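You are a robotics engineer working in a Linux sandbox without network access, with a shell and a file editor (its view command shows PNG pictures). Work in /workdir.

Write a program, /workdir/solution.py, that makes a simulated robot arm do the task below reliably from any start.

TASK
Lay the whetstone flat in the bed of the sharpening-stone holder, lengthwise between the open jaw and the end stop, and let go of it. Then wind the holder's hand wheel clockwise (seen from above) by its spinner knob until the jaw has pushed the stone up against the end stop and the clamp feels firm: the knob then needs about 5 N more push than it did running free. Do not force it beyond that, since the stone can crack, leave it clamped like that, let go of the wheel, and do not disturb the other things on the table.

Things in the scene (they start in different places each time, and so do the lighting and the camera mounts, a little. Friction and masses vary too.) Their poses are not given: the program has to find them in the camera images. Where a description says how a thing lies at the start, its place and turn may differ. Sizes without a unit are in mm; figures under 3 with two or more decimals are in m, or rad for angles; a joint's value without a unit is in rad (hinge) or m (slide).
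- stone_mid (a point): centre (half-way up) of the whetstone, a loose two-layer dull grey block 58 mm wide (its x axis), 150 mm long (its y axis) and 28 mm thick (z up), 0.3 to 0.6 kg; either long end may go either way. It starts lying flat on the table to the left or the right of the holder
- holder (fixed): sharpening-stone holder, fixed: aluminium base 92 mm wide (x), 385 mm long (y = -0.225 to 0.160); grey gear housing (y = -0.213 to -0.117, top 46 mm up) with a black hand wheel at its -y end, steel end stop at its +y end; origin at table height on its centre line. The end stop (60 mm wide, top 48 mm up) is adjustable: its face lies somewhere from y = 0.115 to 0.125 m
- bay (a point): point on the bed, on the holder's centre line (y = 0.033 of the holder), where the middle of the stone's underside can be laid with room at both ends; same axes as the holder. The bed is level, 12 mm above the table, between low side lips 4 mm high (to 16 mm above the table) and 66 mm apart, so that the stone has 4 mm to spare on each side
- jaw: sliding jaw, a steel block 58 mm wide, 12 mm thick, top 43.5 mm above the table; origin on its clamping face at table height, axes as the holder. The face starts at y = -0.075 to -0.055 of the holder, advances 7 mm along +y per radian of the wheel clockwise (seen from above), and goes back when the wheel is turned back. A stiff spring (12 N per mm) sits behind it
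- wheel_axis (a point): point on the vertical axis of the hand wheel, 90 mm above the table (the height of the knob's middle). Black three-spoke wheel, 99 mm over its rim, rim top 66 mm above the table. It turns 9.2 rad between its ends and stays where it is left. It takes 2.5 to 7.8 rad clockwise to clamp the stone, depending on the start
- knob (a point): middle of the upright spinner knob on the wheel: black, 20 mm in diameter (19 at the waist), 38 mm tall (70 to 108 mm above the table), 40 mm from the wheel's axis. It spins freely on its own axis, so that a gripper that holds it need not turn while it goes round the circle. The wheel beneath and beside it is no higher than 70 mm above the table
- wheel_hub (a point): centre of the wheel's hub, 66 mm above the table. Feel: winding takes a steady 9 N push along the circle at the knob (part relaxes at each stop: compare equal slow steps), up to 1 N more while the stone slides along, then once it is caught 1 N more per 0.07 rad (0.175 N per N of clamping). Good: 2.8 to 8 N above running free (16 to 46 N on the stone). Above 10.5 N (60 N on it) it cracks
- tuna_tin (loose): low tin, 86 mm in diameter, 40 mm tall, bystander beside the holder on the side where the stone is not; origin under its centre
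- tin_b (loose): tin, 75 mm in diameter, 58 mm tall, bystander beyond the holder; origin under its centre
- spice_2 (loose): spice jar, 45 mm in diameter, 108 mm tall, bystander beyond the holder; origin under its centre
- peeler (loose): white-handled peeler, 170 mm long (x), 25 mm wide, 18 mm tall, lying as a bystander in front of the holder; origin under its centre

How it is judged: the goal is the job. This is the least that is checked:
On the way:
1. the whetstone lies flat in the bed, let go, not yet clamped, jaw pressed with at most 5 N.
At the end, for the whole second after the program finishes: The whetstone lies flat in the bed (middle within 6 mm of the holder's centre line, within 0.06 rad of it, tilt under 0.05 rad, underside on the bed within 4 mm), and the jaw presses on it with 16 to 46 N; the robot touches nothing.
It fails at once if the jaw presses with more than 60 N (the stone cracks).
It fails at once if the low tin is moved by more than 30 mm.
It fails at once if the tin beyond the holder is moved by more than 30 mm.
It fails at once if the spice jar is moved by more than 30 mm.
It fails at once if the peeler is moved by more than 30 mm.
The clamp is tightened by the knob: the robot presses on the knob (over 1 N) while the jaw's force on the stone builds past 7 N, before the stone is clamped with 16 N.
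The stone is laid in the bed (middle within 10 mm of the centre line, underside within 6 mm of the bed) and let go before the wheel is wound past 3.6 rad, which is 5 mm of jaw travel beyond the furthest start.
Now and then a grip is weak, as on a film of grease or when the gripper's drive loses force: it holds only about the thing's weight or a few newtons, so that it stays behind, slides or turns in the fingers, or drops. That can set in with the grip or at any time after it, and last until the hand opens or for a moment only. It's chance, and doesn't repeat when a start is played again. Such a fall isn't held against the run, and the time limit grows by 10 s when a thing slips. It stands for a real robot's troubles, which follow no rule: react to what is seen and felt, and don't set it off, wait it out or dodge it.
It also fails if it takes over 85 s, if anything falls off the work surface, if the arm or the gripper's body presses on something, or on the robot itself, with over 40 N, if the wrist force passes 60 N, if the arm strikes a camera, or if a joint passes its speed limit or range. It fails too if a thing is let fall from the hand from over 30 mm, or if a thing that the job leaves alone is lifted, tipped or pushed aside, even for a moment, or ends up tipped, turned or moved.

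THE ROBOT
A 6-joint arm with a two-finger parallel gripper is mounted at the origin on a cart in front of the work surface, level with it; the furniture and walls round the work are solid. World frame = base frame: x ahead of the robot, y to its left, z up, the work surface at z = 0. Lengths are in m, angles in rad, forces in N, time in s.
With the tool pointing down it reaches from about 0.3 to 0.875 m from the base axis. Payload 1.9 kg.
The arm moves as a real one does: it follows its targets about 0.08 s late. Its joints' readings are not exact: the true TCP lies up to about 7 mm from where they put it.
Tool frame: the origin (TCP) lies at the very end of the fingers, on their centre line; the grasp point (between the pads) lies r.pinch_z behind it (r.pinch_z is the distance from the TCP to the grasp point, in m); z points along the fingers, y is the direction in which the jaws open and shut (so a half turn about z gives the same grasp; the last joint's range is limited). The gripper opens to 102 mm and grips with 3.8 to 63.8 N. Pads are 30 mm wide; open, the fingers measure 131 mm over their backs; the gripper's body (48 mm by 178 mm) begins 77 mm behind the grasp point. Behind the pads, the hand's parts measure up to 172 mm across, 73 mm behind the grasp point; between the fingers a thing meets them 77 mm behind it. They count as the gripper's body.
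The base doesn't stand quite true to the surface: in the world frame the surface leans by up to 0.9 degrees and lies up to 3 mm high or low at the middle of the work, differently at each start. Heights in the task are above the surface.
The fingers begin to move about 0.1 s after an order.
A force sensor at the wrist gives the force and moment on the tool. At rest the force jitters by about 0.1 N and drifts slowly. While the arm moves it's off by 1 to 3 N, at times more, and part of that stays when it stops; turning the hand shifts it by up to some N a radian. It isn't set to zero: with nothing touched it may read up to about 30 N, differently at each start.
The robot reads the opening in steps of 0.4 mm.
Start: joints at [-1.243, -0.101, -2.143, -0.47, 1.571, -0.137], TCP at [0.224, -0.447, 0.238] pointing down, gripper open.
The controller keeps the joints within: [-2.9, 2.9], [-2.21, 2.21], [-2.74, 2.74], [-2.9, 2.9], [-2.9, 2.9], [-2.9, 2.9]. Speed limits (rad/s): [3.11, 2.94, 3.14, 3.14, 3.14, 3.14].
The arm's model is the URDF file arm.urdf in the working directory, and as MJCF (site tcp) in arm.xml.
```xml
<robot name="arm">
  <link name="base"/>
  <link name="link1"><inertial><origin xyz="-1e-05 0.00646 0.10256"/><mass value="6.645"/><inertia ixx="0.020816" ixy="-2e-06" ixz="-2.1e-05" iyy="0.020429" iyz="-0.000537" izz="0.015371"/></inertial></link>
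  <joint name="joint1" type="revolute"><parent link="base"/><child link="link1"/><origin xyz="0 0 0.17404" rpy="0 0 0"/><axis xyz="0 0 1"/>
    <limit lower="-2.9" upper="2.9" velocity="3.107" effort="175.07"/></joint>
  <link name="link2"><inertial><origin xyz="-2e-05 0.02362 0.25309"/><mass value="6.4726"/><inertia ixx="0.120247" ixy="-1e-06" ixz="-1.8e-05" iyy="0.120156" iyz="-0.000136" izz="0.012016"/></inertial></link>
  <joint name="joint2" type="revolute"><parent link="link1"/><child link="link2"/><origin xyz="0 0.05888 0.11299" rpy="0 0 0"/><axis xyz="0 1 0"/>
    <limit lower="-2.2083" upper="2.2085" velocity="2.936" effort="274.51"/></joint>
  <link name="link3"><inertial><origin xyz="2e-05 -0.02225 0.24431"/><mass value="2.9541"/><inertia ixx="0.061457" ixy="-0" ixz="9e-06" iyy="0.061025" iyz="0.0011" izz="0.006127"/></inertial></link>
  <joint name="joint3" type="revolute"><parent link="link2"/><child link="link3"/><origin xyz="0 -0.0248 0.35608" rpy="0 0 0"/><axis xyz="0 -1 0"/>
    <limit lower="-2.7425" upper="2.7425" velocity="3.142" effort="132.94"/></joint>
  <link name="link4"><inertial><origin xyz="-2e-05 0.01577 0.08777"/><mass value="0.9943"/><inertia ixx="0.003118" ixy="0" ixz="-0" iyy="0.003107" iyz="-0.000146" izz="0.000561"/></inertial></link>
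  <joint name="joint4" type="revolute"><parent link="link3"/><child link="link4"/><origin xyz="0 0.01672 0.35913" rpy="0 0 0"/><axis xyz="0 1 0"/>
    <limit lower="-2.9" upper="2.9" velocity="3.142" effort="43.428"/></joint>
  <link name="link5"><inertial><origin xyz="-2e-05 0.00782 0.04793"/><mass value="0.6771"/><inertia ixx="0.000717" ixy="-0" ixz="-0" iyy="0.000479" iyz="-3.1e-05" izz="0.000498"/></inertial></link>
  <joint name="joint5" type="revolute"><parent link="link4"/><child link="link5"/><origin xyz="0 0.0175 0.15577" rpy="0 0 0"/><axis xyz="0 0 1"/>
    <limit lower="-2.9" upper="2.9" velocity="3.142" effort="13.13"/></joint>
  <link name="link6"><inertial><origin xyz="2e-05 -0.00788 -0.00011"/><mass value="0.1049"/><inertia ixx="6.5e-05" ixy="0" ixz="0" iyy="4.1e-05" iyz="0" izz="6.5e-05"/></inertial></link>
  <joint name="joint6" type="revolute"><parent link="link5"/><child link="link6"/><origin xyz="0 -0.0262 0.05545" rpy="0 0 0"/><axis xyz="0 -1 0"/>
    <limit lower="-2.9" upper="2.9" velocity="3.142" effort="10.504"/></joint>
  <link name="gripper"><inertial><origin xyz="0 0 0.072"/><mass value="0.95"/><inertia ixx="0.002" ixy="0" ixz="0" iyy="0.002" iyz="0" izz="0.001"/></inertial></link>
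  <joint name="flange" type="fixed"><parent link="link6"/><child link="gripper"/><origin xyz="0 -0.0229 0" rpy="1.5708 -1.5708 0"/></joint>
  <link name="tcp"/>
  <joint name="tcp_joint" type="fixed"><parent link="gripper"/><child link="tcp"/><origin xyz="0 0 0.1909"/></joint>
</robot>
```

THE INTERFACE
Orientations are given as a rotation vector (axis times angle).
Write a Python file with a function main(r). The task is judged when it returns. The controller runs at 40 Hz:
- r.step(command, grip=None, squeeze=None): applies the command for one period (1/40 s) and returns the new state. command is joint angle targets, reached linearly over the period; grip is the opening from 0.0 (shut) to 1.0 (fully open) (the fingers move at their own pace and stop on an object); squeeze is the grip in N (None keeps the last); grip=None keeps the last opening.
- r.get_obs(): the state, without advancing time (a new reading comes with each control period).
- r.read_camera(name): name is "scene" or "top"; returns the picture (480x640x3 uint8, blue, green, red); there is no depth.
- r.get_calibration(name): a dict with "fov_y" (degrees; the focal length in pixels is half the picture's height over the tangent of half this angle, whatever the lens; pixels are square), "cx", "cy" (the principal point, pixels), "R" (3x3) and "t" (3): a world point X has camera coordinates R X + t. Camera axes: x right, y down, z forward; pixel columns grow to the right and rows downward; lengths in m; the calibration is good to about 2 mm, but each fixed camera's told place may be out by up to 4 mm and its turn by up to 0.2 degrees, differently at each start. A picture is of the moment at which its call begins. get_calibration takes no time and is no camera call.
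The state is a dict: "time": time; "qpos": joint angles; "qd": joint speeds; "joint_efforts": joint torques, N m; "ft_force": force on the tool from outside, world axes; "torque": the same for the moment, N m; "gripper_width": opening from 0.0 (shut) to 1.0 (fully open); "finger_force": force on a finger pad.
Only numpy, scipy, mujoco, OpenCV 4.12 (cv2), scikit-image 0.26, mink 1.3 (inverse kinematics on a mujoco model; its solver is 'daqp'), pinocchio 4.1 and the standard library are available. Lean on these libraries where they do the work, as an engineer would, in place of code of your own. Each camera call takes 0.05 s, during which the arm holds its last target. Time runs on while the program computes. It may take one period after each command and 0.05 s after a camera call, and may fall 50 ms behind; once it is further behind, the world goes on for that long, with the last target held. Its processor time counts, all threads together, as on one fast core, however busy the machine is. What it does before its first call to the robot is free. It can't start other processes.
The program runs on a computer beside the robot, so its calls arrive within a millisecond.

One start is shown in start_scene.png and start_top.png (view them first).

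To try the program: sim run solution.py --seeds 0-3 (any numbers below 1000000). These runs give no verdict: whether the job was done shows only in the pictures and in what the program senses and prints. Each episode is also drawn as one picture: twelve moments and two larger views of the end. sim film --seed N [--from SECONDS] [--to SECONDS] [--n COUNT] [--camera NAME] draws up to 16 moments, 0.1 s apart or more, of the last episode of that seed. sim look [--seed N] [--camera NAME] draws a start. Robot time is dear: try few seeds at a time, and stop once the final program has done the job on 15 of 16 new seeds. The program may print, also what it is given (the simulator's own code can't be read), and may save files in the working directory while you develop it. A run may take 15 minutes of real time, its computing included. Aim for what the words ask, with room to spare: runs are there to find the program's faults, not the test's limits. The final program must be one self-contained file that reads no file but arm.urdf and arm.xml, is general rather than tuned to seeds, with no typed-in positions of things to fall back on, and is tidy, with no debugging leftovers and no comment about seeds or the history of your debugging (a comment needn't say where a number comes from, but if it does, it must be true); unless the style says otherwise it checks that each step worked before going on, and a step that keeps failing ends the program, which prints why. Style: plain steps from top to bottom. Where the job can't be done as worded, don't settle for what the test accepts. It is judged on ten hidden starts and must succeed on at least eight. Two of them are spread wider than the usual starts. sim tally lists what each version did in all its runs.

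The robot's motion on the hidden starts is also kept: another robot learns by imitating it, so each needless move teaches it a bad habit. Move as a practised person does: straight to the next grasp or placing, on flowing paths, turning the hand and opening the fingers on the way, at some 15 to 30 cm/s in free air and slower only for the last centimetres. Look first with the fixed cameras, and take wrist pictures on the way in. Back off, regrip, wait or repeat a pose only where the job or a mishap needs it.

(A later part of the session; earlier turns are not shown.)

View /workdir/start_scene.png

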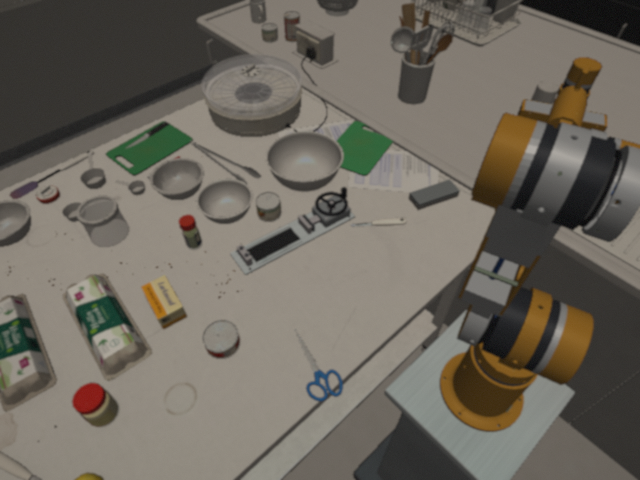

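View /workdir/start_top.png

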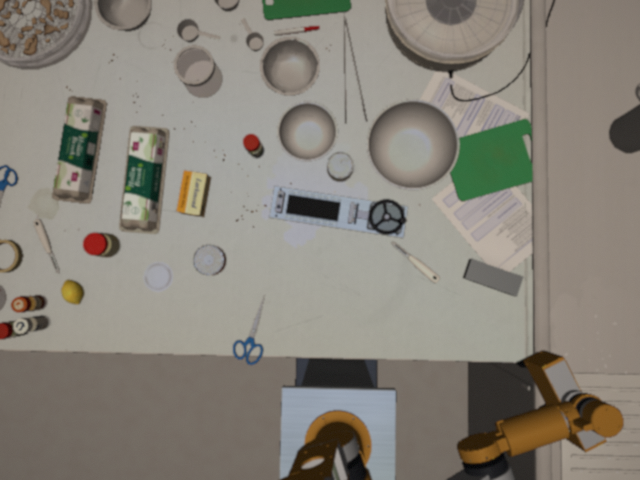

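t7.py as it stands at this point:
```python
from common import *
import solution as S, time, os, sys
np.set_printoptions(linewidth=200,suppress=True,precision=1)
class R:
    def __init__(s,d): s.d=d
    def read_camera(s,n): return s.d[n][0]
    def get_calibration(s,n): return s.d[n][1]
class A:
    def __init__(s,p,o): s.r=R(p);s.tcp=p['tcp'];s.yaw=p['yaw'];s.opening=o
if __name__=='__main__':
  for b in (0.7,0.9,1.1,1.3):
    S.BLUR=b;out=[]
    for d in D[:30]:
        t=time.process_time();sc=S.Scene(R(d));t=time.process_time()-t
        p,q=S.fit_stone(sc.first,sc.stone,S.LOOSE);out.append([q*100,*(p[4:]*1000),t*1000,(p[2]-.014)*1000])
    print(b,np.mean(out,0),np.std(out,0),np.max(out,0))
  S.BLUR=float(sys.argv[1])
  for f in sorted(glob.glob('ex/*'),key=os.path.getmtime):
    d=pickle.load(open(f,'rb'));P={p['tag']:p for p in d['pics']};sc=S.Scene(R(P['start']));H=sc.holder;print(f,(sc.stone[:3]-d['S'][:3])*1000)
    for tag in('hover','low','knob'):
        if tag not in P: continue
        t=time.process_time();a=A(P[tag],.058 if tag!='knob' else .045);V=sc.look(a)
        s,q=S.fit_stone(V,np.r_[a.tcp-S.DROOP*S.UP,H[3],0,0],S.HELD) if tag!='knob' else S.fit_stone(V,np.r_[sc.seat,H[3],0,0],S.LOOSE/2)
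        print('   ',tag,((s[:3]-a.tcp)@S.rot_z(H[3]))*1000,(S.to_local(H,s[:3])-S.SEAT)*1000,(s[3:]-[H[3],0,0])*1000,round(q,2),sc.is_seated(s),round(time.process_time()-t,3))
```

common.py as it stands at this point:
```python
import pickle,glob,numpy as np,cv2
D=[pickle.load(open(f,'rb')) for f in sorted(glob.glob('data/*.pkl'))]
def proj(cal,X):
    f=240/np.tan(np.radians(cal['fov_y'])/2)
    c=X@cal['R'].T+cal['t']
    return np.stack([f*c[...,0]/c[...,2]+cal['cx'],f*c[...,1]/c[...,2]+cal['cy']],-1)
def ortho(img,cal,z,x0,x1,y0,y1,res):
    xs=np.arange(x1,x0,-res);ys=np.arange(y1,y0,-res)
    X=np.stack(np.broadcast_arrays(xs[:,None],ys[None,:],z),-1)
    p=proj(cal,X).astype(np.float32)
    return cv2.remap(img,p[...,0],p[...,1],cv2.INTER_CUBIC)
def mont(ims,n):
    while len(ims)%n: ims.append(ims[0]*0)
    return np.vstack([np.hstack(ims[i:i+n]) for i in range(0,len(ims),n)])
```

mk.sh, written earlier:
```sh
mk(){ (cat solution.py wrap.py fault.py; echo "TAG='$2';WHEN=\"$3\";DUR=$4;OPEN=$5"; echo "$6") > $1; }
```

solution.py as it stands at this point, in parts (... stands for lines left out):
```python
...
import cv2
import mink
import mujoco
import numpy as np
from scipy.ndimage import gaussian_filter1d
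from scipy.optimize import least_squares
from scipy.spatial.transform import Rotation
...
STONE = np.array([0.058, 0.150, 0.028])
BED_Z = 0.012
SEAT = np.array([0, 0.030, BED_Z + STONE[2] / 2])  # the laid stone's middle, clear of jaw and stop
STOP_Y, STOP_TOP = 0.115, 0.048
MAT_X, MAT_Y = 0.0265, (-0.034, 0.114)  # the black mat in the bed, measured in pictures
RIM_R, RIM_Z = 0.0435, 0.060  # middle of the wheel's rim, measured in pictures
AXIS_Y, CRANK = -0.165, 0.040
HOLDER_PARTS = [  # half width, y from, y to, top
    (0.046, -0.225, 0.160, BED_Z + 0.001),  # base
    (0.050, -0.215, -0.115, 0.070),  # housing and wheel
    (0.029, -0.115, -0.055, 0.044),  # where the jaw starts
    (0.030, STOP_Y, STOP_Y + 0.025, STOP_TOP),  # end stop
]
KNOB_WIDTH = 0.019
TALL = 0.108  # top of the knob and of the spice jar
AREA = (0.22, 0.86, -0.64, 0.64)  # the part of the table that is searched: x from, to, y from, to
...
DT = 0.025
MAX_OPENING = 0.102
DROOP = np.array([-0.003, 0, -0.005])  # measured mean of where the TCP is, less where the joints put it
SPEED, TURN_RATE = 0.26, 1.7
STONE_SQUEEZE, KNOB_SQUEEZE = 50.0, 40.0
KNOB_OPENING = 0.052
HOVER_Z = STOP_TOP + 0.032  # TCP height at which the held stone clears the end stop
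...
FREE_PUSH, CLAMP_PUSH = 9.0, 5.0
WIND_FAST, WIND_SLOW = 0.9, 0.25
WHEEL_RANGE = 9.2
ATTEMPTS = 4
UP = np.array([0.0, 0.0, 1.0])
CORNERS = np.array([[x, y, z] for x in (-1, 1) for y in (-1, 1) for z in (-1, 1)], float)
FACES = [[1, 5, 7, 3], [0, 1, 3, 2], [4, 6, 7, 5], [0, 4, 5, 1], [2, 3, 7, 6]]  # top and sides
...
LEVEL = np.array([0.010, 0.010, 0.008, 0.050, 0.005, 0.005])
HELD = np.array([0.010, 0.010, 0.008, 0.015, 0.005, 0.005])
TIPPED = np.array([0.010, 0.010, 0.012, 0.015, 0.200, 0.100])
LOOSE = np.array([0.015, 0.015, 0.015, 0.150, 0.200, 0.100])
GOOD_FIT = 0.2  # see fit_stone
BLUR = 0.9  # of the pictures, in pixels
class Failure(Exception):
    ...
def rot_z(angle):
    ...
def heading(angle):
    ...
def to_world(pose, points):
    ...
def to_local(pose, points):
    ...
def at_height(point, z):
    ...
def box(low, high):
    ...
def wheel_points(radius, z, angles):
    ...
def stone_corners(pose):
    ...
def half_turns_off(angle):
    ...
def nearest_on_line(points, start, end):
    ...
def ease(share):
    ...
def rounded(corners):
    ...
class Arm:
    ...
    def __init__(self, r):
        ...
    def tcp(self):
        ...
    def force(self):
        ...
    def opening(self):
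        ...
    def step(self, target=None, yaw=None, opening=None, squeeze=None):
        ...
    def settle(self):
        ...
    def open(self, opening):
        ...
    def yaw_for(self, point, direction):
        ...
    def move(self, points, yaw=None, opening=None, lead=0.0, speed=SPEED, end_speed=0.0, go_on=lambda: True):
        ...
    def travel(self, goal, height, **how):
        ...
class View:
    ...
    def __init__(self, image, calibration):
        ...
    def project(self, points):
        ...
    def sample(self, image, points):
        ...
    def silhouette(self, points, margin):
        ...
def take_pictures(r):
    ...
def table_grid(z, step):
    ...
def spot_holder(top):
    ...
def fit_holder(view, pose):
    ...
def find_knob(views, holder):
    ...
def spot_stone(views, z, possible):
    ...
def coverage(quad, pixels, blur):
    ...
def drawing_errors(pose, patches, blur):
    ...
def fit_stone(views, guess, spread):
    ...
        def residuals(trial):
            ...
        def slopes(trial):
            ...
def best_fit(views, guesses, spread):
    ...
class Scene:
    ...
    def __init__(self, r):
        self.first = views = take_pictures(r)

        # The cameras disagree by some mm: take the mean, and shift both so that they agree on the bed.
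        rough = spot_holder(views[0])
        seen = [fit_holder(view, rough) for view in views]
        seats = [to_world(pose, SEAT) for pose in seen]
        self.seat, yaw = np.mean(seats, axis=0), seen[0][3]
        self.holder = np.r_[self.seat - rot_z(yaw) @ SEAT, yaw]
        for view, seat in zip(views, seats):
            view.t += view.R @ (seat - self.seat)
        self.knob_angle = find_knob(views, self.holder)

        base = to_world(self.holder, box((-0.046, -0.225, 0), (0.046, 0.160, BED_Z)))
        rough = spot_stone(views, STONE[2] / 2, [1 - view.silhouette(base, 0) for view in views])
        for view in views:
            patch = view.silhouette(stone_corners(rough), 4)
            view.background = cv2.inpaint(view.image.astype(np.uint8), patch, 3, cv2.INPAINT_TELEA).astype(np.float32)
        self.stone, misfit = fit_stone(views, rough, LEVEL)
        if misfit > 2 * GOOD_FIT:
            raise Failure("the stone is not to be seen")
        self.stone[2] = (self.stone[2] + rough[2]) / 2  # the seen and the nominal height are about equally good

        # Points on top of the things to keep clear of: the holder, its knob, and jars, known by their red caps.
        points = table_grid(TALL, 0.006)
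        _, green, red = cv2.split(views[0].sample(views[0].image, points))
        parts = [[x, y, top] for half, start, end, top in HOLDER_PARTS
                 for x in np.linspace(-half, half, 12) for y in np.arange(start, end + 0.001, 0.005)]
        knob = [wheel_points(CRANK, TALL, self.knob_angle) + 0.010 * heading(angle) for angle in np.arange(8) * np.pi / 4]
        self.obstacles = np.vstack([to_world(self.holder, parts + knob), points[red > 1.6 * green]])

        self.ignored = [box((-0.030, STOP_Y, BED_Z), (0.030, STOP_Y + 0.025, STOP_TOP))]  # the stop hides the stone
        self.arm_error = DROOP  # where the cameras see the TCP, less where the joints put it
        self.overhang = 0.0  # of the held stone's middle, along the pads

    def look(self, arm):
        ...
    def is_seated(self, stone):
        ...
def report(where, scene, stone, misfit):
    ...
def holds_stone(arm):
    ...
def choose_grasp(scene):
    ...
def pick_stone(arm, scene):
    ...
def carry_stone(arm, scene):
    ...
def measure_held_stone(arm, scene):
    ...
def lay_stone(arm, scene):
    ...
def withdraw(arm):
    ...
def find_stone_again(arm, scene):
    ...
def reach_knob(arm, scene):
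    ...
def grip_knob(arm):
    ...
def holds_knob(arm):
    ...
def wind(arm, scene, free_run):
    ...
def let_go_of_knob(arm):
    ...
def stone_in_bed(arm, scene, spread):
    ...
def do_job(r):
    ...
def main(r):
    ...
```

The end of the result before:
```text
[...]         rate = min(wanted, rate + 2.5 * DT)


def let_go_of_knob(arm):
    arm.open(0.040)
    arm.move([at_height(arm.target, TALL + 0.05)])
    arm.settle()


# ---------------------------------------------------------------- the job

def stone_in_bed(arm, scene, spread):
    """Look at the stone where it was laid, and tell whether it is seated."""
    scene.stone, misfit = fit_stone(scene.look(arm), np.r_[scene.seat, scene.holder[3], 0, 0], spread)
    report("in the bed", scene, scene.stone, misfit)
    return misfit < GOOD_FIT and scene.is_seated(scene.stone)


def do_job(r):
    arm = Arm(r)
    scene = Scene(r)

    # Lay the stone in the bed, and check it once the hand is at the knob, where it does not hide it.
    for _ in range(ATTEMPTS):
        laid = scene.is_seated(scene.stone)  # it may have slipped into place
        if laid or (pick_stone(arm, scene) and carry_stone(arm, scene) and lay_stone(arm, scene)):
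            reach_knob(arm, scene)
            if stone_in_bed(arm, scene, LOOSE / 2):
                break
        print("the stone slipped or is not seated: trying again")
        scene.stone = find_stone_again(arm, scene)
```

```bash
cd /workdir; python3 - <<'E'
s=open('solution.py').read()
s=s.replace("points[red > 1.6 * green]","points[red > 1.9 * green]")
s=s.replace("""        knob = [wheel_points(CRANK, TALL, self.knob_angle) + 0.010 * heading(angle) for angle in np.arange(8) * np.pi / 4]
""","""        knob = [wheel_points(CRANK, TALL, self.knob_angle) + 0.010 * heading(angle) for angle in np.arange(0, 6, 0.7)]
""")
open('solution.py','w').write(s)
E
cat > t10.py <<'E'
from t7 import *
o=[]
for d in D:
    sc=S.Scene(R(d));g,op=S.choose_grasp(sc);O=sc.obstacles;T=O[O[:,2]>.1][9:]
    jar=((T[:,0]>.66)&(abs(T[:,1]-.22)<.14)).sum()
    gaps=np.linalg.norm((O-S.nearest_on_line(O,g,sc.seat))[:,:2],axis=1)
    o.append((np.linalg.norm(g-sc.stone[:3])*1e3,op*1e3,jar,len(T)-jar,np.sign(g[1]),O[gaps<.105,2].max()*1e3,S.fit_stone(sc.first,sc.stone,S.LEVEL)[1]*100))
o=np.array(o);print(o.min(0),o.max(0));print(o[o[:,4]>0,5],o[o[:,4]<0,5],o[:,3])
E
OMP_NUM_THREADS=1 python3 t10.py
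. ./mk.sh
mk f4.py carry_stone "abs(arm.target[1]-0.0)<0.13 and st['n']>25" 5 0.62
mk f2.py wind "st['n']>80" 9999 0 "_F=FAULT
def FAULT(w,*a):
    o=_F(w,*a)
    if w.st['done'] and not hasattr(w,'again') and a[0]=='grip_knob': w.again=1;w.st.update(on=False,done=False,n=30)
    return o"
(sim run f4.py --seeds 128-129; sim run f2.py --seeds 132-133) | grep -v drawn
```

```text
[ 0.  88.  31.  12.  -1.  48.   3.7] [  0.   88.   43.   37.    1.  108.   15.7]
[ 48.  48.  48.  48.  48.  48.  48.  48.  48.  48.  48.  48.  48.  48.  48.  48.  48.  48.  48.  48.  48.  48.  48.  48.  48. 108.  48.  48.  48.  48.  48.  48.  48.  48.  48.] [108. 108. 108. 108. 108.  70. 108. 108. 108. 108.  70. 108. 108. 108.  70. 108. 108. 108. 108. 108. 108. 108. 108. 108. 108. 108. 108. 108. 108. 108. 108. 108. 108. 108. 108.] [21. 19. 29. 14. 23. 27. 21. 22. 22. 30. 14. 28. 27. 17. 12. 23. 23. 14. 23. 12. 35. 12. 25. 31. 17. 26. 19. 20. 15. 37. 21. 25. 31. 20. 16. 25. 30. 23. 30. 26. 31. 31. 23. 19. 34. 23. 23. 29. 34.
 12. 27. 26. 31. 27. 24. 24. 26. 26. 21. 27. 21. 27. 33. 23. 19. 21. 21. 22. 21. 18.]
seed 128: ran (26.68 s, 1.06 s of it while the program computed)
  peaks (forces smoothed over 0.04 s; joint_speed as a share of its limit): {'wrist_N': 18.73, 'joint_speed': 0.63}
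  printed:
    FAULT at 6.19 [0.452 0.149 0.08 ]
    the stone slipped or is not seated: trying again
    stone seen again: at [-88.5 147.8  22.2] mm and [ 0.28  0.01 -0.15] rad from the holder, misfit 0.05
    stone in the hand: at [-2.4 31.1 73.3] mm and [ 0.01 -0.   -0.  ] rad from the holder, misfit 0.10
    stone in the bed: at [-0.1 30.5 27.3] mm and [-0.    0.02  0.08] rad from the holder, misfit 0.07
    clamped: 14.6 N on the knob, against 9.6 N running free
    stone in the bed: at [ 1.2 38.3 25.8] mm and [-0. -0.  0.] rad from the holder, misfit 0.10
    done
    logs/38432.pkl pick_stone@0.5(4N) carry_stone@4.8(8N) find_stone_again@6.7(9N) pick_stone@8.6(3N) carry_stone@10.1(9N) lay_stone@11.3(9N) reach_knob@13.0(4N) grip_knob@15.8(17N) wind@16.8(22N) let_go_of_knob@24.0(15N)
    turned 5.88, past kink 0.360 rad -> about 32 N, rms 0.41
seed 129: ran (26.72 s, 0.95 s of it while the program computed)
  peaks (forces smoothed over 0.04 s; joint_speed as a share of its limit): {'wrist_N': 15.18, 'joint_speed': 0.49}
  printed:
    FAULT at 5.58 [0.607 0.153 0.142]
    the stone slipped or is not seated: trying again
    stone seen again: at [ 87.3 121.9  16.1] mm and [ 0.22  0.02 -0.02] rad from the holder, misfit 0.05
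    stone in the hand: at [-0.2 31.5 70.4] mm and [ 0. -0. -0.] rad from the holder, misfit 0.04
    stone in the bed: at [ 1.5 29.9 26. ] mm and [-0.01 -0.    0.  ] rad from the holder, misfit 0.06
    clamped: 14.3 N on the knob, against 9.3 N running free
    stone in the bed: at [ 1.3 40.1 25.7] mm and [ 0. -0.  0.] rad from the holder, misfit 0.05
    done
    logs/13330.pkl pick_stone@0.5(4N) carry_stone@4.6(6N) find_stone_again@6.1(1N) pick_stone@7.5(6N) carry_stone@8.9(6N) lay_stone@10.2(9N) reach_knob@12.0(3N) grip_knob@15.0(10N) wind@15.9(16N) let_go_of_knob@24.1(15N)
    turned 6.72, past kink 0.360 rad -> about 32 N, rms 0.30
2 run
seed 132: ran (34.06 s, 0.61 s of it while the program computed)
  peaks (forces smoothed over 0.04 s; joint_speed as a share of its limit): {'wrist_N': 15.78, 'joint_speed': 0.62}
  printed:
    stone in the hand: at [ 1.4 30.1 72.4] mm and [0.01 0.   0.  ] rad from the holder, misfit 0.06
    stone in the bed: at [ 0.5 30.8 25.6] mm and [0.   0.02 0.  ] rad from the holder, misfit 0.06
    FAULT at 14.9 [ 0.576 -0.074  0.087]
    the knob slipped or was missed: trying again
    FAULT at 17.82 [ 0.549 -0.054  0.086]
    the knob slipped or was missed: trying again
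    clamped: 14.2 N on the knob, against 9.1 N running free
    stone in the bed: at [ 0.4 36.1 25.9] mm and [ 0. -0.  0.] rad from the holder, misfit 0.06
    done
    logs/99923.pkl pick_stone@0.5(4N) carry_stone@4.8(8N) lay_stone@6.9(8N) reach_knob@9.1(3N) grip_knob@12.0(5N) wind@12.9(16N) grip_knob@15.8(6N) wind@16.6(19N) let_go_of_knob@18.7(3N) withdraw@19.7(3N) reach_knob@22.5(3N) grip_knob@25.4(8N) wind@26.4(17N) let_go_of_knob@31.4(15N)
    turned 6.46, past kink 0.334 rad -> about 30 N, rms 0.31
seed 133: ran (32.77 s, 0.62 s of it while the program computed)
  peaks (forces smoothed over 0.04 s; joint_speed as a share of its limit): {'wrist_N': 20.47, 'joint_speed': 0.61}
  printed:
    stone in the hand: at [ 2.7 32.8 74.5] mm and [ 0.01 -0.    0.  ] rad from the holder, misfit 0.07
    stone in the bed: at [ 0.9 30.6 25.8] mm and [0.   0.01 0.05] rad from the holder, misfit 0.07
    FAULT at 14.58 [ 0.539 -0.199  0.087]
    the knob slipped or was missed: trying again
    FAULT at 17.51 [ 0.509 -0.184  0.087]
    the knob slipped or was missed: trying again
    clamped: 14.3 N on the knob, against 9.2 N running free
    stone in the bed: at [ 1.1 38.2 25.1] mm and [0. 0. 0.] rad from the holder, misfit 0.08
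    done
    logs/48748.pkl pick_stone@0.5(7N) carry_stone@4.8(7N) lay_stone@6.7(12N) reach_knob@8.7(3N) grip_knob@11.7(11N) wind@12.6(21N) grip_knob@15.5(2N) wind@16.3(16N) let_go_of_knob@18.4(2N) withdraw@19.4(3N) reach_knob@21.7(3N) grip_knob@24.1(11N) wind@25.1(15N) let_go_of_knob@30.1(15N)
    turned 6.33, past kink 0.370 rad -> about 33 N, rms 0.48
2 run
```

```bash
cd /workdir; tail -45 solution.py; sim run solution.py --seeds 2000-2015
```

```text
def do_job(r):
    arm = Arm(r)
    scene = Scene(r)

    # Lay the stone in the bed, and check it once the hand is at the knob, where it does not hide it.
    for _ in range(ATTEMPTS):
        laid = scene.is_seated(scene.stone)  # it may have slipped into place
        if laid or (pick_stone(arm, scene) and carry_stone(arm, scene) and lay_stone(arm, scene)):
            reach_knob(arm, scene)
            if stone_in_bed(arm, scene, LOOSE / 2):
                break
        print("the stone slipped or is not seated: trying again")
        scene.stone = find_stone_again(arm, scene)
    else:
        raise Failure("the stone could not be laid in the bed")

    # Wind until the clamp feels firm.
    free_run = []
    for attempt in range(ATTEMPTS):
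        gripped = grip_knob(arm)
        if gripped and wind(arm, scene, free_run):
            break
        print("the knob slipped or was missed: trying again")
        if attempt > 0 or not gripped:
            let_go_of_knob(arm)
            withdraw(arm)
            scene.knob_angle = find_knob(scene.look(arm), scene.holder)
            reach_knob(arm, scene)
    else:
        let_go_of_knob(arm)
        raise Failure("the knob could not be kept hold of")

    # Let go, and check that the stone still lies flat. The jaw has moved since the background was seen.
    let_go_of_knob(arm)
    scene.ignored.append(box((-0.036, -0.120, BED_Z), (0.036, -0.015, STOP_TOP)))
    if not stone_in_bed(arm, scene, LEVEL / 2):
        raise Failure("the wheel is firm, but the stone is not seen flat in the bed")


def main(r):
    try:
        do_job(r)
        print("done")
    except Failure as failure:
        print("stopped:", failure)
seed 2000: ran (21.18 s, 0.43 s of it while the program computed)
  peaks (forces smoothed over 0.04 s; joint_speed as a share of its limit): {'wrist_N': 14.59, 'joint_speed': 0.63}
  printed:
    stone in the hand: at [ 2.9 34.2 71.8] mm and [ 0.01 -0.    0.  ] rad from the holder, misfit 0.06
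    stone in the bed: at [ 1.6 30.1 24.2] mm and [-0.   -0.01  0.04] rad from the holder, misfit 0.07
    clamped: 14.3 N on the knob, against 9.2 N running free
    stone in the bed: at [ 2.1 38.5 24.4] mm and [ 0. -0.  0.] rad from the holder, misfit 0.07
    done
seed 2001: ran (21.77 s, 0.53 s of it while the program computed)
  peaks (forces smoothed over 0.04 s; joint_speed as a share of its limit): {'wrist_N': 19.21, 'joint_speed': 0.45}
  printed:
    stone in the hand: at [-1.  33.5 70.2] mm and [ 0.01 -0.    0.  ] rad from the holder, misfit 0.04
    stone in the bed: at [ 0.9 30.1 27. ] mm and [-0.   -0.01  0.03] rad from the holder, misfit 0.05
    clamped: 14.0 N on the knob, against 9.0 N running free
    stone in the bed: at [ 1.2 38.9 27.3] mm and [0. 0. 0.] rad from the holder, misfit 0.05
    done
seed 2002: ran (20.91 s, 0.43 s of it while the program computed)
  peaks (forces smoothed over 0.04 s; joint_speed as a share of its limit): {'wrist_N': 14.94, 'joint_speed': 0.44}
  printed:
    stone in the hand: at [-0.8 31.  75.2] mm and [ 0.01 -0.    0.  ] rad from the holder, misfit 0.06
    stone in the bed: at [ 0.6 30.3 26. ] mm and [-0.    0.01  0.04] rad from the holder, misfit 0.08
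    clamped: 14.5 N on the knob, against 9.3 N running free
    stone in the bed: at [ 0.7 37.9 26.3] mm and [-0. -0.  0.] rad from the holder, misfit 0.08
    done
seed 2003: ran (22.57 s, 0.47 s of it while the program computed)
  peaks (forces smoothed over 0.04 s; joint_speed as a share of its limit): {'wrist_N': 19.17, 'joint_speed': 0.46}
  printed:
    stone in the hand: at [-3.3 30.8 72. ] mm and [ 0. -0.  0.] rad from the holder, misfit 0.04
    stone in the bed: at [ 1.5 30.4 25.6] mm and [-0.    0.    0.02] rad from the holder, misfit 0.05
    clamped: 14.5 N on the knob, against 9.4 N running free
    stone in the bed: at [ 1.3 39.5 26.7] mm and [ 0.01 -0.    0.  ] rad from the holder, misfit 0.05
    done
seed 2004: ran (20.77 s, 0.4 s of it while the program computed)
  peaks (forces smoothed over 0.04 s; joint_speed as a share of its limit): {'wrist_N': 14.28, 'joint_speed': 0.46}
  printed:
    stone in the hand: at [-0.8 31.  75.4] mm and [ 0.01 -0.   -0.  ] rad from the holder, misfit 0.07
    stone in the bed: at [ 1.2 29.5 27.4] mm and [ 0.    0.02 -0.01] rad from the holder, misfit 0.08
    clamped: 14.4 N on the knob, against 9.4 N running free
    stone in the bed: at [ 1.4 40.9 27.5] mm and [-0. -0. -0.] rad from the holder, misfit 0.08
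    done
seed 2005: ran (21.73 s, 0.56 s of it while the program computed)
  peaks (forces smoothed over 0.04 s; joint_speed as a share of its limit): {'wrist_N': 18.11, 'joint_speed': 0.62}
  printed:
    stone in the hand: at [-1.9 33.5 76.3] mm and [ 0.02 -0.   -0.  ] rad from the holder, misfit 0.07
    stone in the bed: at [ 2.5 30.3 27.6] mm and [-0.01  0.01 -0.02] rad from the holder, misfit 0.06
    clamped: 14.5 N on the knob, against 9.4 N running free
    stone in the bed: at [ 1.9 38.6 26.2] mm and [ 0. -0. -0.] rad from the holder, misfit 0.05
    done
seed 2006: ran (21.2 s, 0.5 s of it while the program computed)
  peaks (forces smoothed over 0.04 s; joint_speed as a share of its limit): {'wrist_N': 14.96, 'joint_speed': 0.64}
  printed:
    stone in the hand: at [ 2.  28.3 79. ] mm and [ 0.01 -0.   -0.  ] rad from the holder, misfit 0.06
    stone in the bed: at [ 1.5 30.6 26.1] mm and [-0.   -0.    0.03] rad from the holder, misfit 0.05
    clamped: 14.2 N on the knob, against 9.1 N running free
    stone in the bed: at [-0.  36.4 28.8] mm and [ 0. -0. -0.] rad from the holder, misfit 0.05
    done
seed 2007: ran (23.92 s, 0.97 s of it while the program computed)
  peaks (forces smoothed over 0.04 s; joint_speed as a share of its limit): {'wrist_N': 16.73, 'joint_speed': 0.43}
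  printed:
    the stone slipped or is not seated: trying again
    stone seen again: at [ -10.4 -379.    13.3] mm and [-1.46  0.01 -0.02] rad from the holder, misfit 0.08
    stone in the hand: at [-1.1 29.5 75.2] mm and [ 0.01 -0.    0.  ] rad from the holder, misfit 0.05
    stone in the bed: at [ 1.1 30.3 26.9] mm and [0.   0.01 0.02] rad from the holder, misfit 0.05
    clamped: 14.4 N on the knob, against 9.3 N running free
    stone in the bed: at [ 1.2 37.4 27.1] mm and [-0. -0.  0.] rad from the holder, misfit 0.04
    done
seed 2008: ran (21.42 s, 0.52 s of it while the program computed)
  peaks (forces smoothed over 0.04 s; joint_speed as a share of its limit): {'wrist_N': 15.83, 'joint_speed': 0.63}
  printed:
    stone in the hand: at [-1.3 25.4 76. ] mm and [ 0.02 -0.    0.  ] rad from the holder, misfit 0.07
    stone in the bed: at [ 0.  30.4 27.1] mm and [-0.02 -0.01  0.07] rad from the holder, misfit 0.07
    clamped: 14.4 N on the knob, against 9.3 N running free
    stone in the bed: at [ 0.2 37.8 27.6] mm and [-0.  0.  0.] rad from the holder, misfit 0.07
    done
seed 2009: ran (22.02 s, 0.47 s of it while the program computed)
  peaks (forces smoothed over 0.04 s; joint_speed as a share of its limit): {'wrist_N': 16.61, 'joint_speed': 0.63}
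  printed:
    stone in the hand: at [-4.8 28.3 76.9] mm and [ 0.02 -0.    0.  ] rad from the holder, misfit 0.07
    stone in the bed: at [ 1.1 30.6 26.4] mm and [-0.01  0.01  0.04] rad from the holder, misfit 0.07
    clamped: 14.3 N on the knob, against 9.2 N running free
    stone in the bed: at [ 1.  40.1 27. ] mm and [-0.  0.  0.] rad from the holder, misfit 0.06
    done
seed 2010: ran (22.17 s, 0.47 s of it while the program computed)
  peaks (forces smoothed over 0.04 s; joint_speed as a share of its limit): {'wrist_N': 17.19, 'joint_speed': 0.62}
  printed:
    stone in the hand: at [-5.7 32.1 74.7] mm and [ 0.01 -0.   -0.  ] rad from the holder, misfit 0.06
    stone in the bed: at [ 1.4 30.7 26.1] mm and [-0.    0.    0.01] rad from the holder, misfit 0.06
    clamped: 14.3 N on the knob, against 9.3 N running free
    stone in the bed: at [ 2.7 40.  24.3] mm and [-0. -0.  0.] rad from the holder, misfit 0.05
    done
seed 2011: ran (20.36 s, 0.51 s of it while the program computed)
  peaks (forces smoothed over 0.04 s; joint_speed as a share of its limit): {'wrist_N': 14.56, 'joint_speed': 0.65}
  printed:
    stone in the hand: at [ 2.  32.6 71. ] mm and [ 0.01 -0.    0.  ] rad from the holder, misfit 0.06
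    stone in the bed: at [ 1.2 30.4 26.2] mm and [0.   0.   0.04] rad from the holder, misfit 0.06
    clamped: 14.2 N on the knob, against 9.1 N running free
    stone in the bed: at [ 1.1 38.4 27.9] mm and [-0.  0. -0.] rad from the holder, misfit 0.04
    done
seed 2012: ran (24.37 s, 0.44 s of it while the program computed)
  peaks (forces smoothed over 0.04 s; joint_speed as a share of its limit): {'wrist_N': 15.58, 'joint_speed': 0.62}
  printed:
    stone in the hand: at [-1.9 30.4 71.6] mm and [ 0.01  0.   -0.  ] rad from the holder, misfit 0.06
    stone in the bed: at [-0.1 30.4 25.8] mm and [0.   0.01 0.02] rad from the holder, misfit 0.08
    clamped: 14.2 N on the knob, against 9.1 N running free
    stone in the bed: at [ 0.2 37.8 26.1] mm and [ 0.  0. -0.] rad from the holder, misfit 0.09
    done
seed 2013: ran (23.88 s, 0.48 s of it while the program computed)
  peaks (forces smoothed over 0.04 s; joint_speed as a share of its limit): {'wrist_N': 15.82, 'joint_speed': 0.46}
  printed:
    stone in the hand: at [ 3.1 32.8 76.3] mm and [ 0.01 -0.   -0.  ] rad from the holder, misfit 0.05
    stone in the bed: at [ 1.7 30.2 25.1] mm and [-0.    0.   -0.02] rad from the holder, misfit 0.06
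    clamped: 14.3 N on the knob, against 9.3 N running free
    stone in the bed: at [ 1.3 38.3 26.5] mm and [ 0. -0. -0.] rad from the holder, misfit 0.06
    done
seed 2014: ran (21.3 s, 0.55 s of it while the program computed)
  peaks (forces smoothed over 0.04 s; joint_speed as a share of its limit): {'wrist_N': 16.56, 'joint_speed': 0.45}
  printed:
    stone in the hand: at [ 3.2 19.2 68.3] mm and [ 0.01 -0.    0.  ] rad from the holder, misfit 0.07
    stone in the bed: at [ 0.3 29.9 25.5] mm and [ 0.    0.01 -0.  ] rad from the holder, misfit 0.05
    clamped: 14.4 N on the knob, against 9.3 N running free
    stone in the bed: at [ 0.6 38.8 25.6] mm and [ 0.  0. -0.] rad from the holder, misfit 0.05
    done
seed 2015: ran (19.47 s, 0.57 s of it while the program computed)
  peaks (forces smoothed over 0.04 s; joint_speed as a share of its limit): {'wrist_N': 14.74, 'joint_speed': 0.43}
  printed:
    stone in the hand: at [ 0.  26.7 78.8] mm and [ 0. -0. -0.] rad from the holder, misfit 0.06
    stone in the bed: at [ 2.2 29.6 25. ] mm and [-0.   -0.02 -0.04] rad from the holder, misfit 0.07
    clamped: 14.6 N on the knob, against 9.6 N running free
    stone in the bed: at [ 1.6 37.  26.6] mm and [ 0. -0. -0.] rad from the holder, misfit 0.07
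    done
seed 2000 drawn, picture: /workdir/pics/film_133_2000.png
seed 2001 drawn, picture: /workdir/pics/film_133_2001.png
seed 2002 drawn, picture: /workdir/pics/film_133_2002.png
seed 2003 drawn, picture: /workdir/pics/film_133_2003.png
seed 2004 drawn, picture: /workdir/pics/film_133_2004.png
seed 2005 drawn, picture: /workdir/pics/film_133_2005.png
seed 2006 drawn, picture: /workdir/pics/film_133_2006.png
seed 2007 drawn, picture: /workdir/pics/film_133_2007.png
seed 2008 drawn, picture: /workdir/pics/film_133_2008.png
seed 2009 drawn, picture: /workdir/pics/film_133_2009.png
seed 2010 drawn, picture: /workdir/pics/film_133_2010.png
seed 2011 drawn, picture: /workdir/pics/film_133_2011.png
seed 2012 drawn, picture: /workdir/pics/film_133_2012.png
seed 2013 drawn, picture: /workdir/pics/film_133_2013.png
seed 2014 drawn, picture: /workdir/pics/film_133_2014.png
seed 2015 drawn, picture: /workdir/pics/film_133_2015.png
16 run
```

```bash
cd /workdir; python3 -c "
from common import *
ims=[cv2.imread(f'pics/film_133_{s}.png') for s in range(2000,2016)]
cv2.imwrite('z.png',mont([cv2.resize(i[770:990,170:520],None,fx=1.35,fy=1.35,interpolation=2) for i in ims],4))"; sim tally | tail -25
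```

View /workdir/z.png

View /workdir/pics/film_133_2007.png

```text
versions 1-3: 74 runs
version 4, ex.py: 8 runs, on seeds 2-9; peak wrist force 68 N, highest fall 0 mm, largest shift of a thing to be left alone 0 mm
version 5, dev.py: 4 runs, on seeds 6-9; peak wrist force 20 N, highest fall 0 mm, largest shift of a thing to be left alone 0 mm
version 6, dev.py: 12 runs, on seeds 100-111; peak wrist force 18 N, highest fall 4 mm, largest shift of a thing to be left alone 0 mm
version 7, f1.py: 4 runs, on seeds 120-123; peak wrist force 61 N, highest fall 44 mm, largest shift of a thing to be left alone 0 mm
version 8, f2.py: 2 runs, on seeds 124-125; peak wrist force 15 N, highest fall 0 mm, largest shift of a thing to be left alone 0 mm
version 9, f3.py: 2 runs, on seeds 126-127; peak wrist force 16 N, highest fall 0 mm, largest shift of a thing to be left alone 0 mm
version 10, f1.py: 1 runs, on seeds 120; peak wrist force 5 N, highest fall 37 mm, largest shift of a thing to be left alone 0 mm
version 11, f4.py: 4 runs, on seeds 128-131; peak wrist force 30 N, highest fall 43 mm, largest shift of a thing to be left alone 10 mm
version 12, f3.py: 2 runs, on seeds 126-127; peak wrist force 47 N, highest fall 8 mm, largest shift of a thing to be left alone 0 mm
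version 13, f4.py: 2 runs, on seeds 128-129; peak wrist force 19 N, highest fall 24 mm, largest shift of a thing to be left alone 0 mm
version 14, f2.py: 2 runs, on seeds 132-133; peak wrist force 20 N, highest fall 0 mm, largest shift of a thing to be left alone 0 mm
version 15, solution.py as it stands: 16 runs, on seeds 2000-2015; peak wrist force 19 N, highest fall 0 mm, largest shift of a thing to be left alone 0 mm
```

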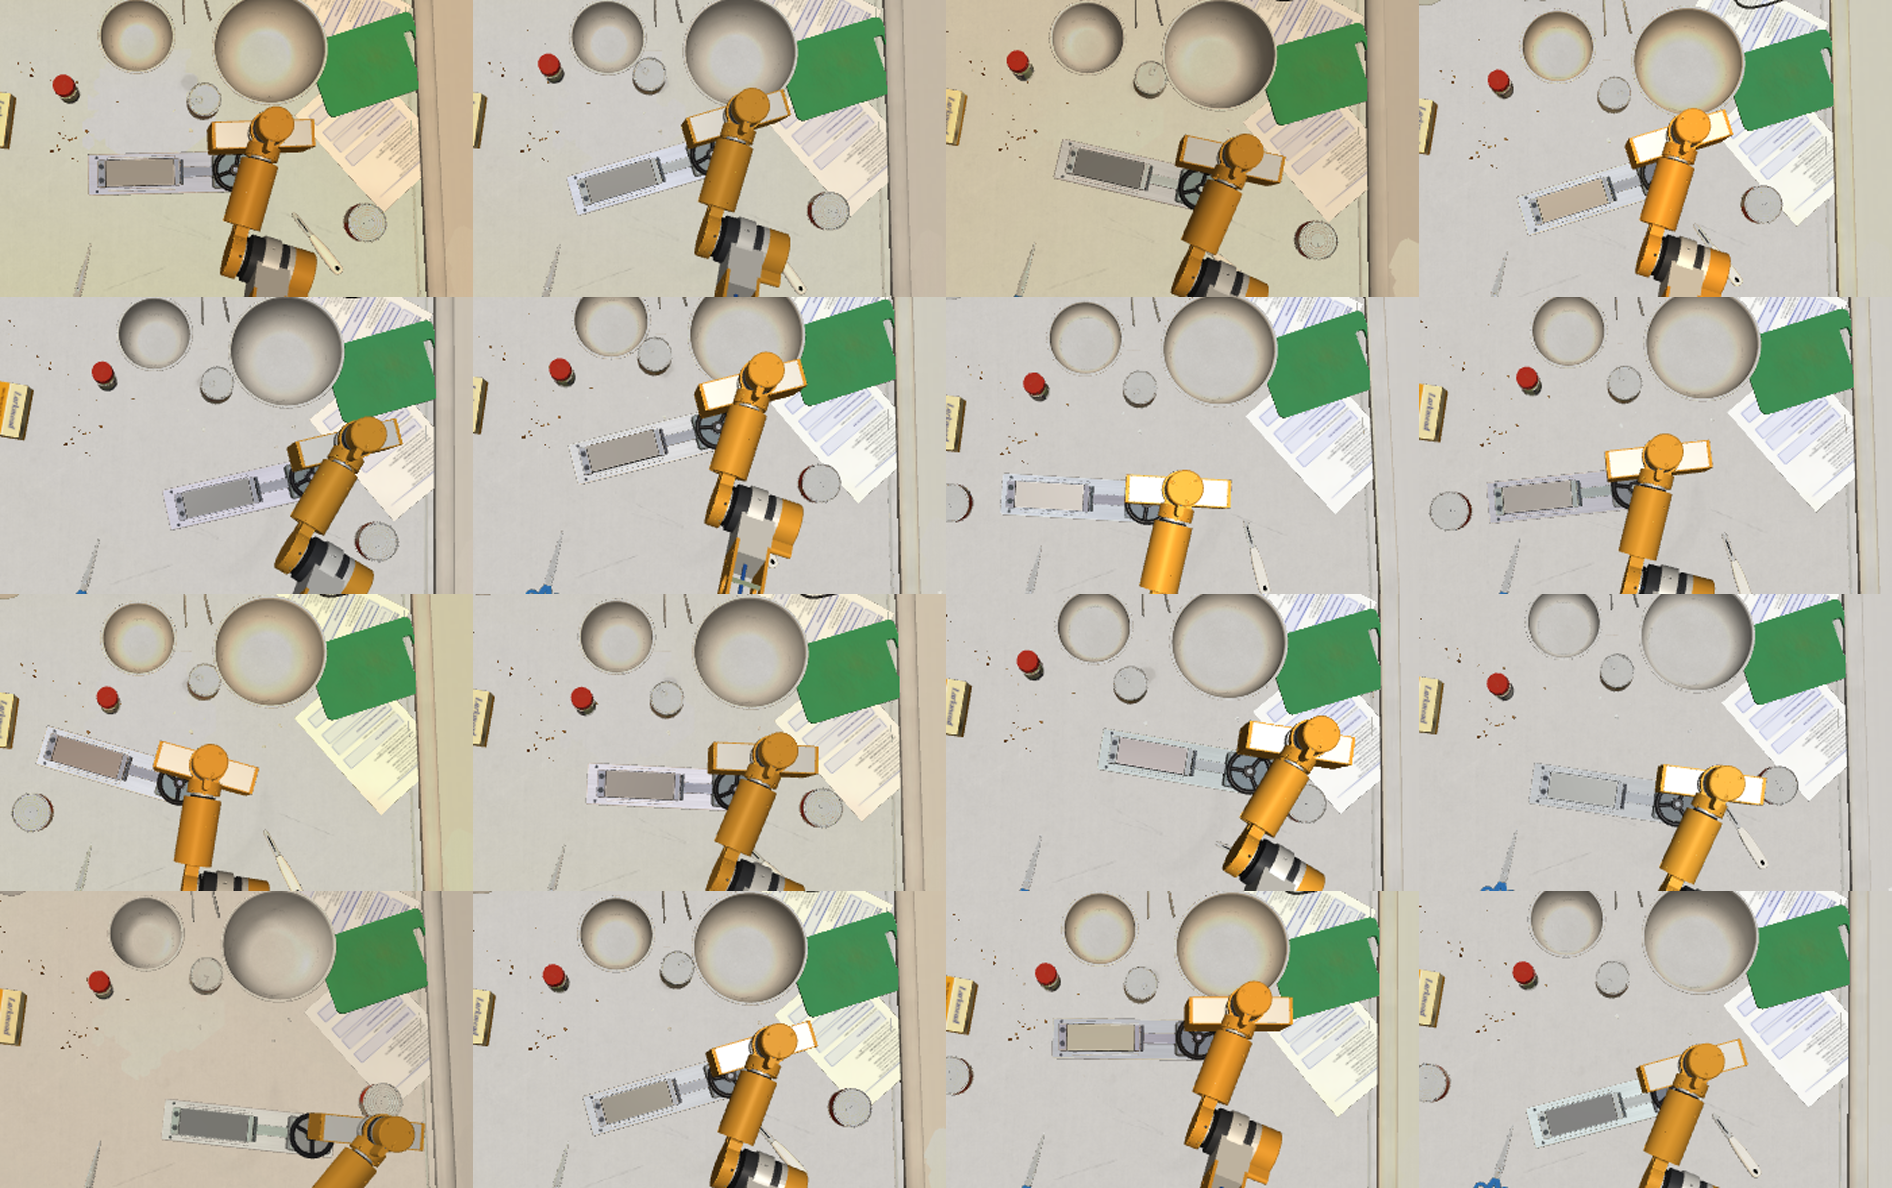

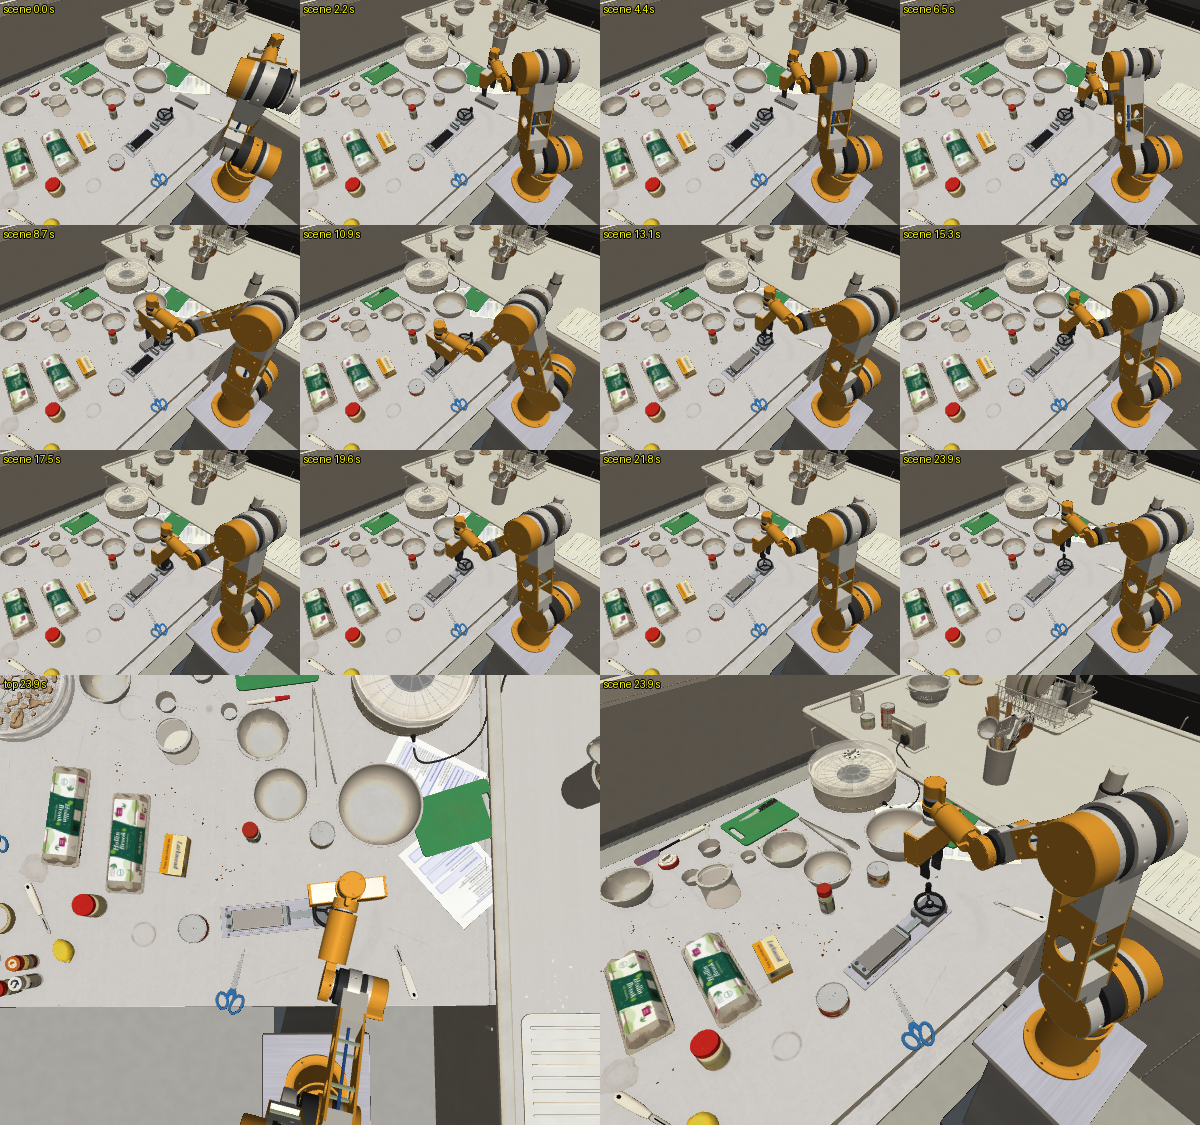

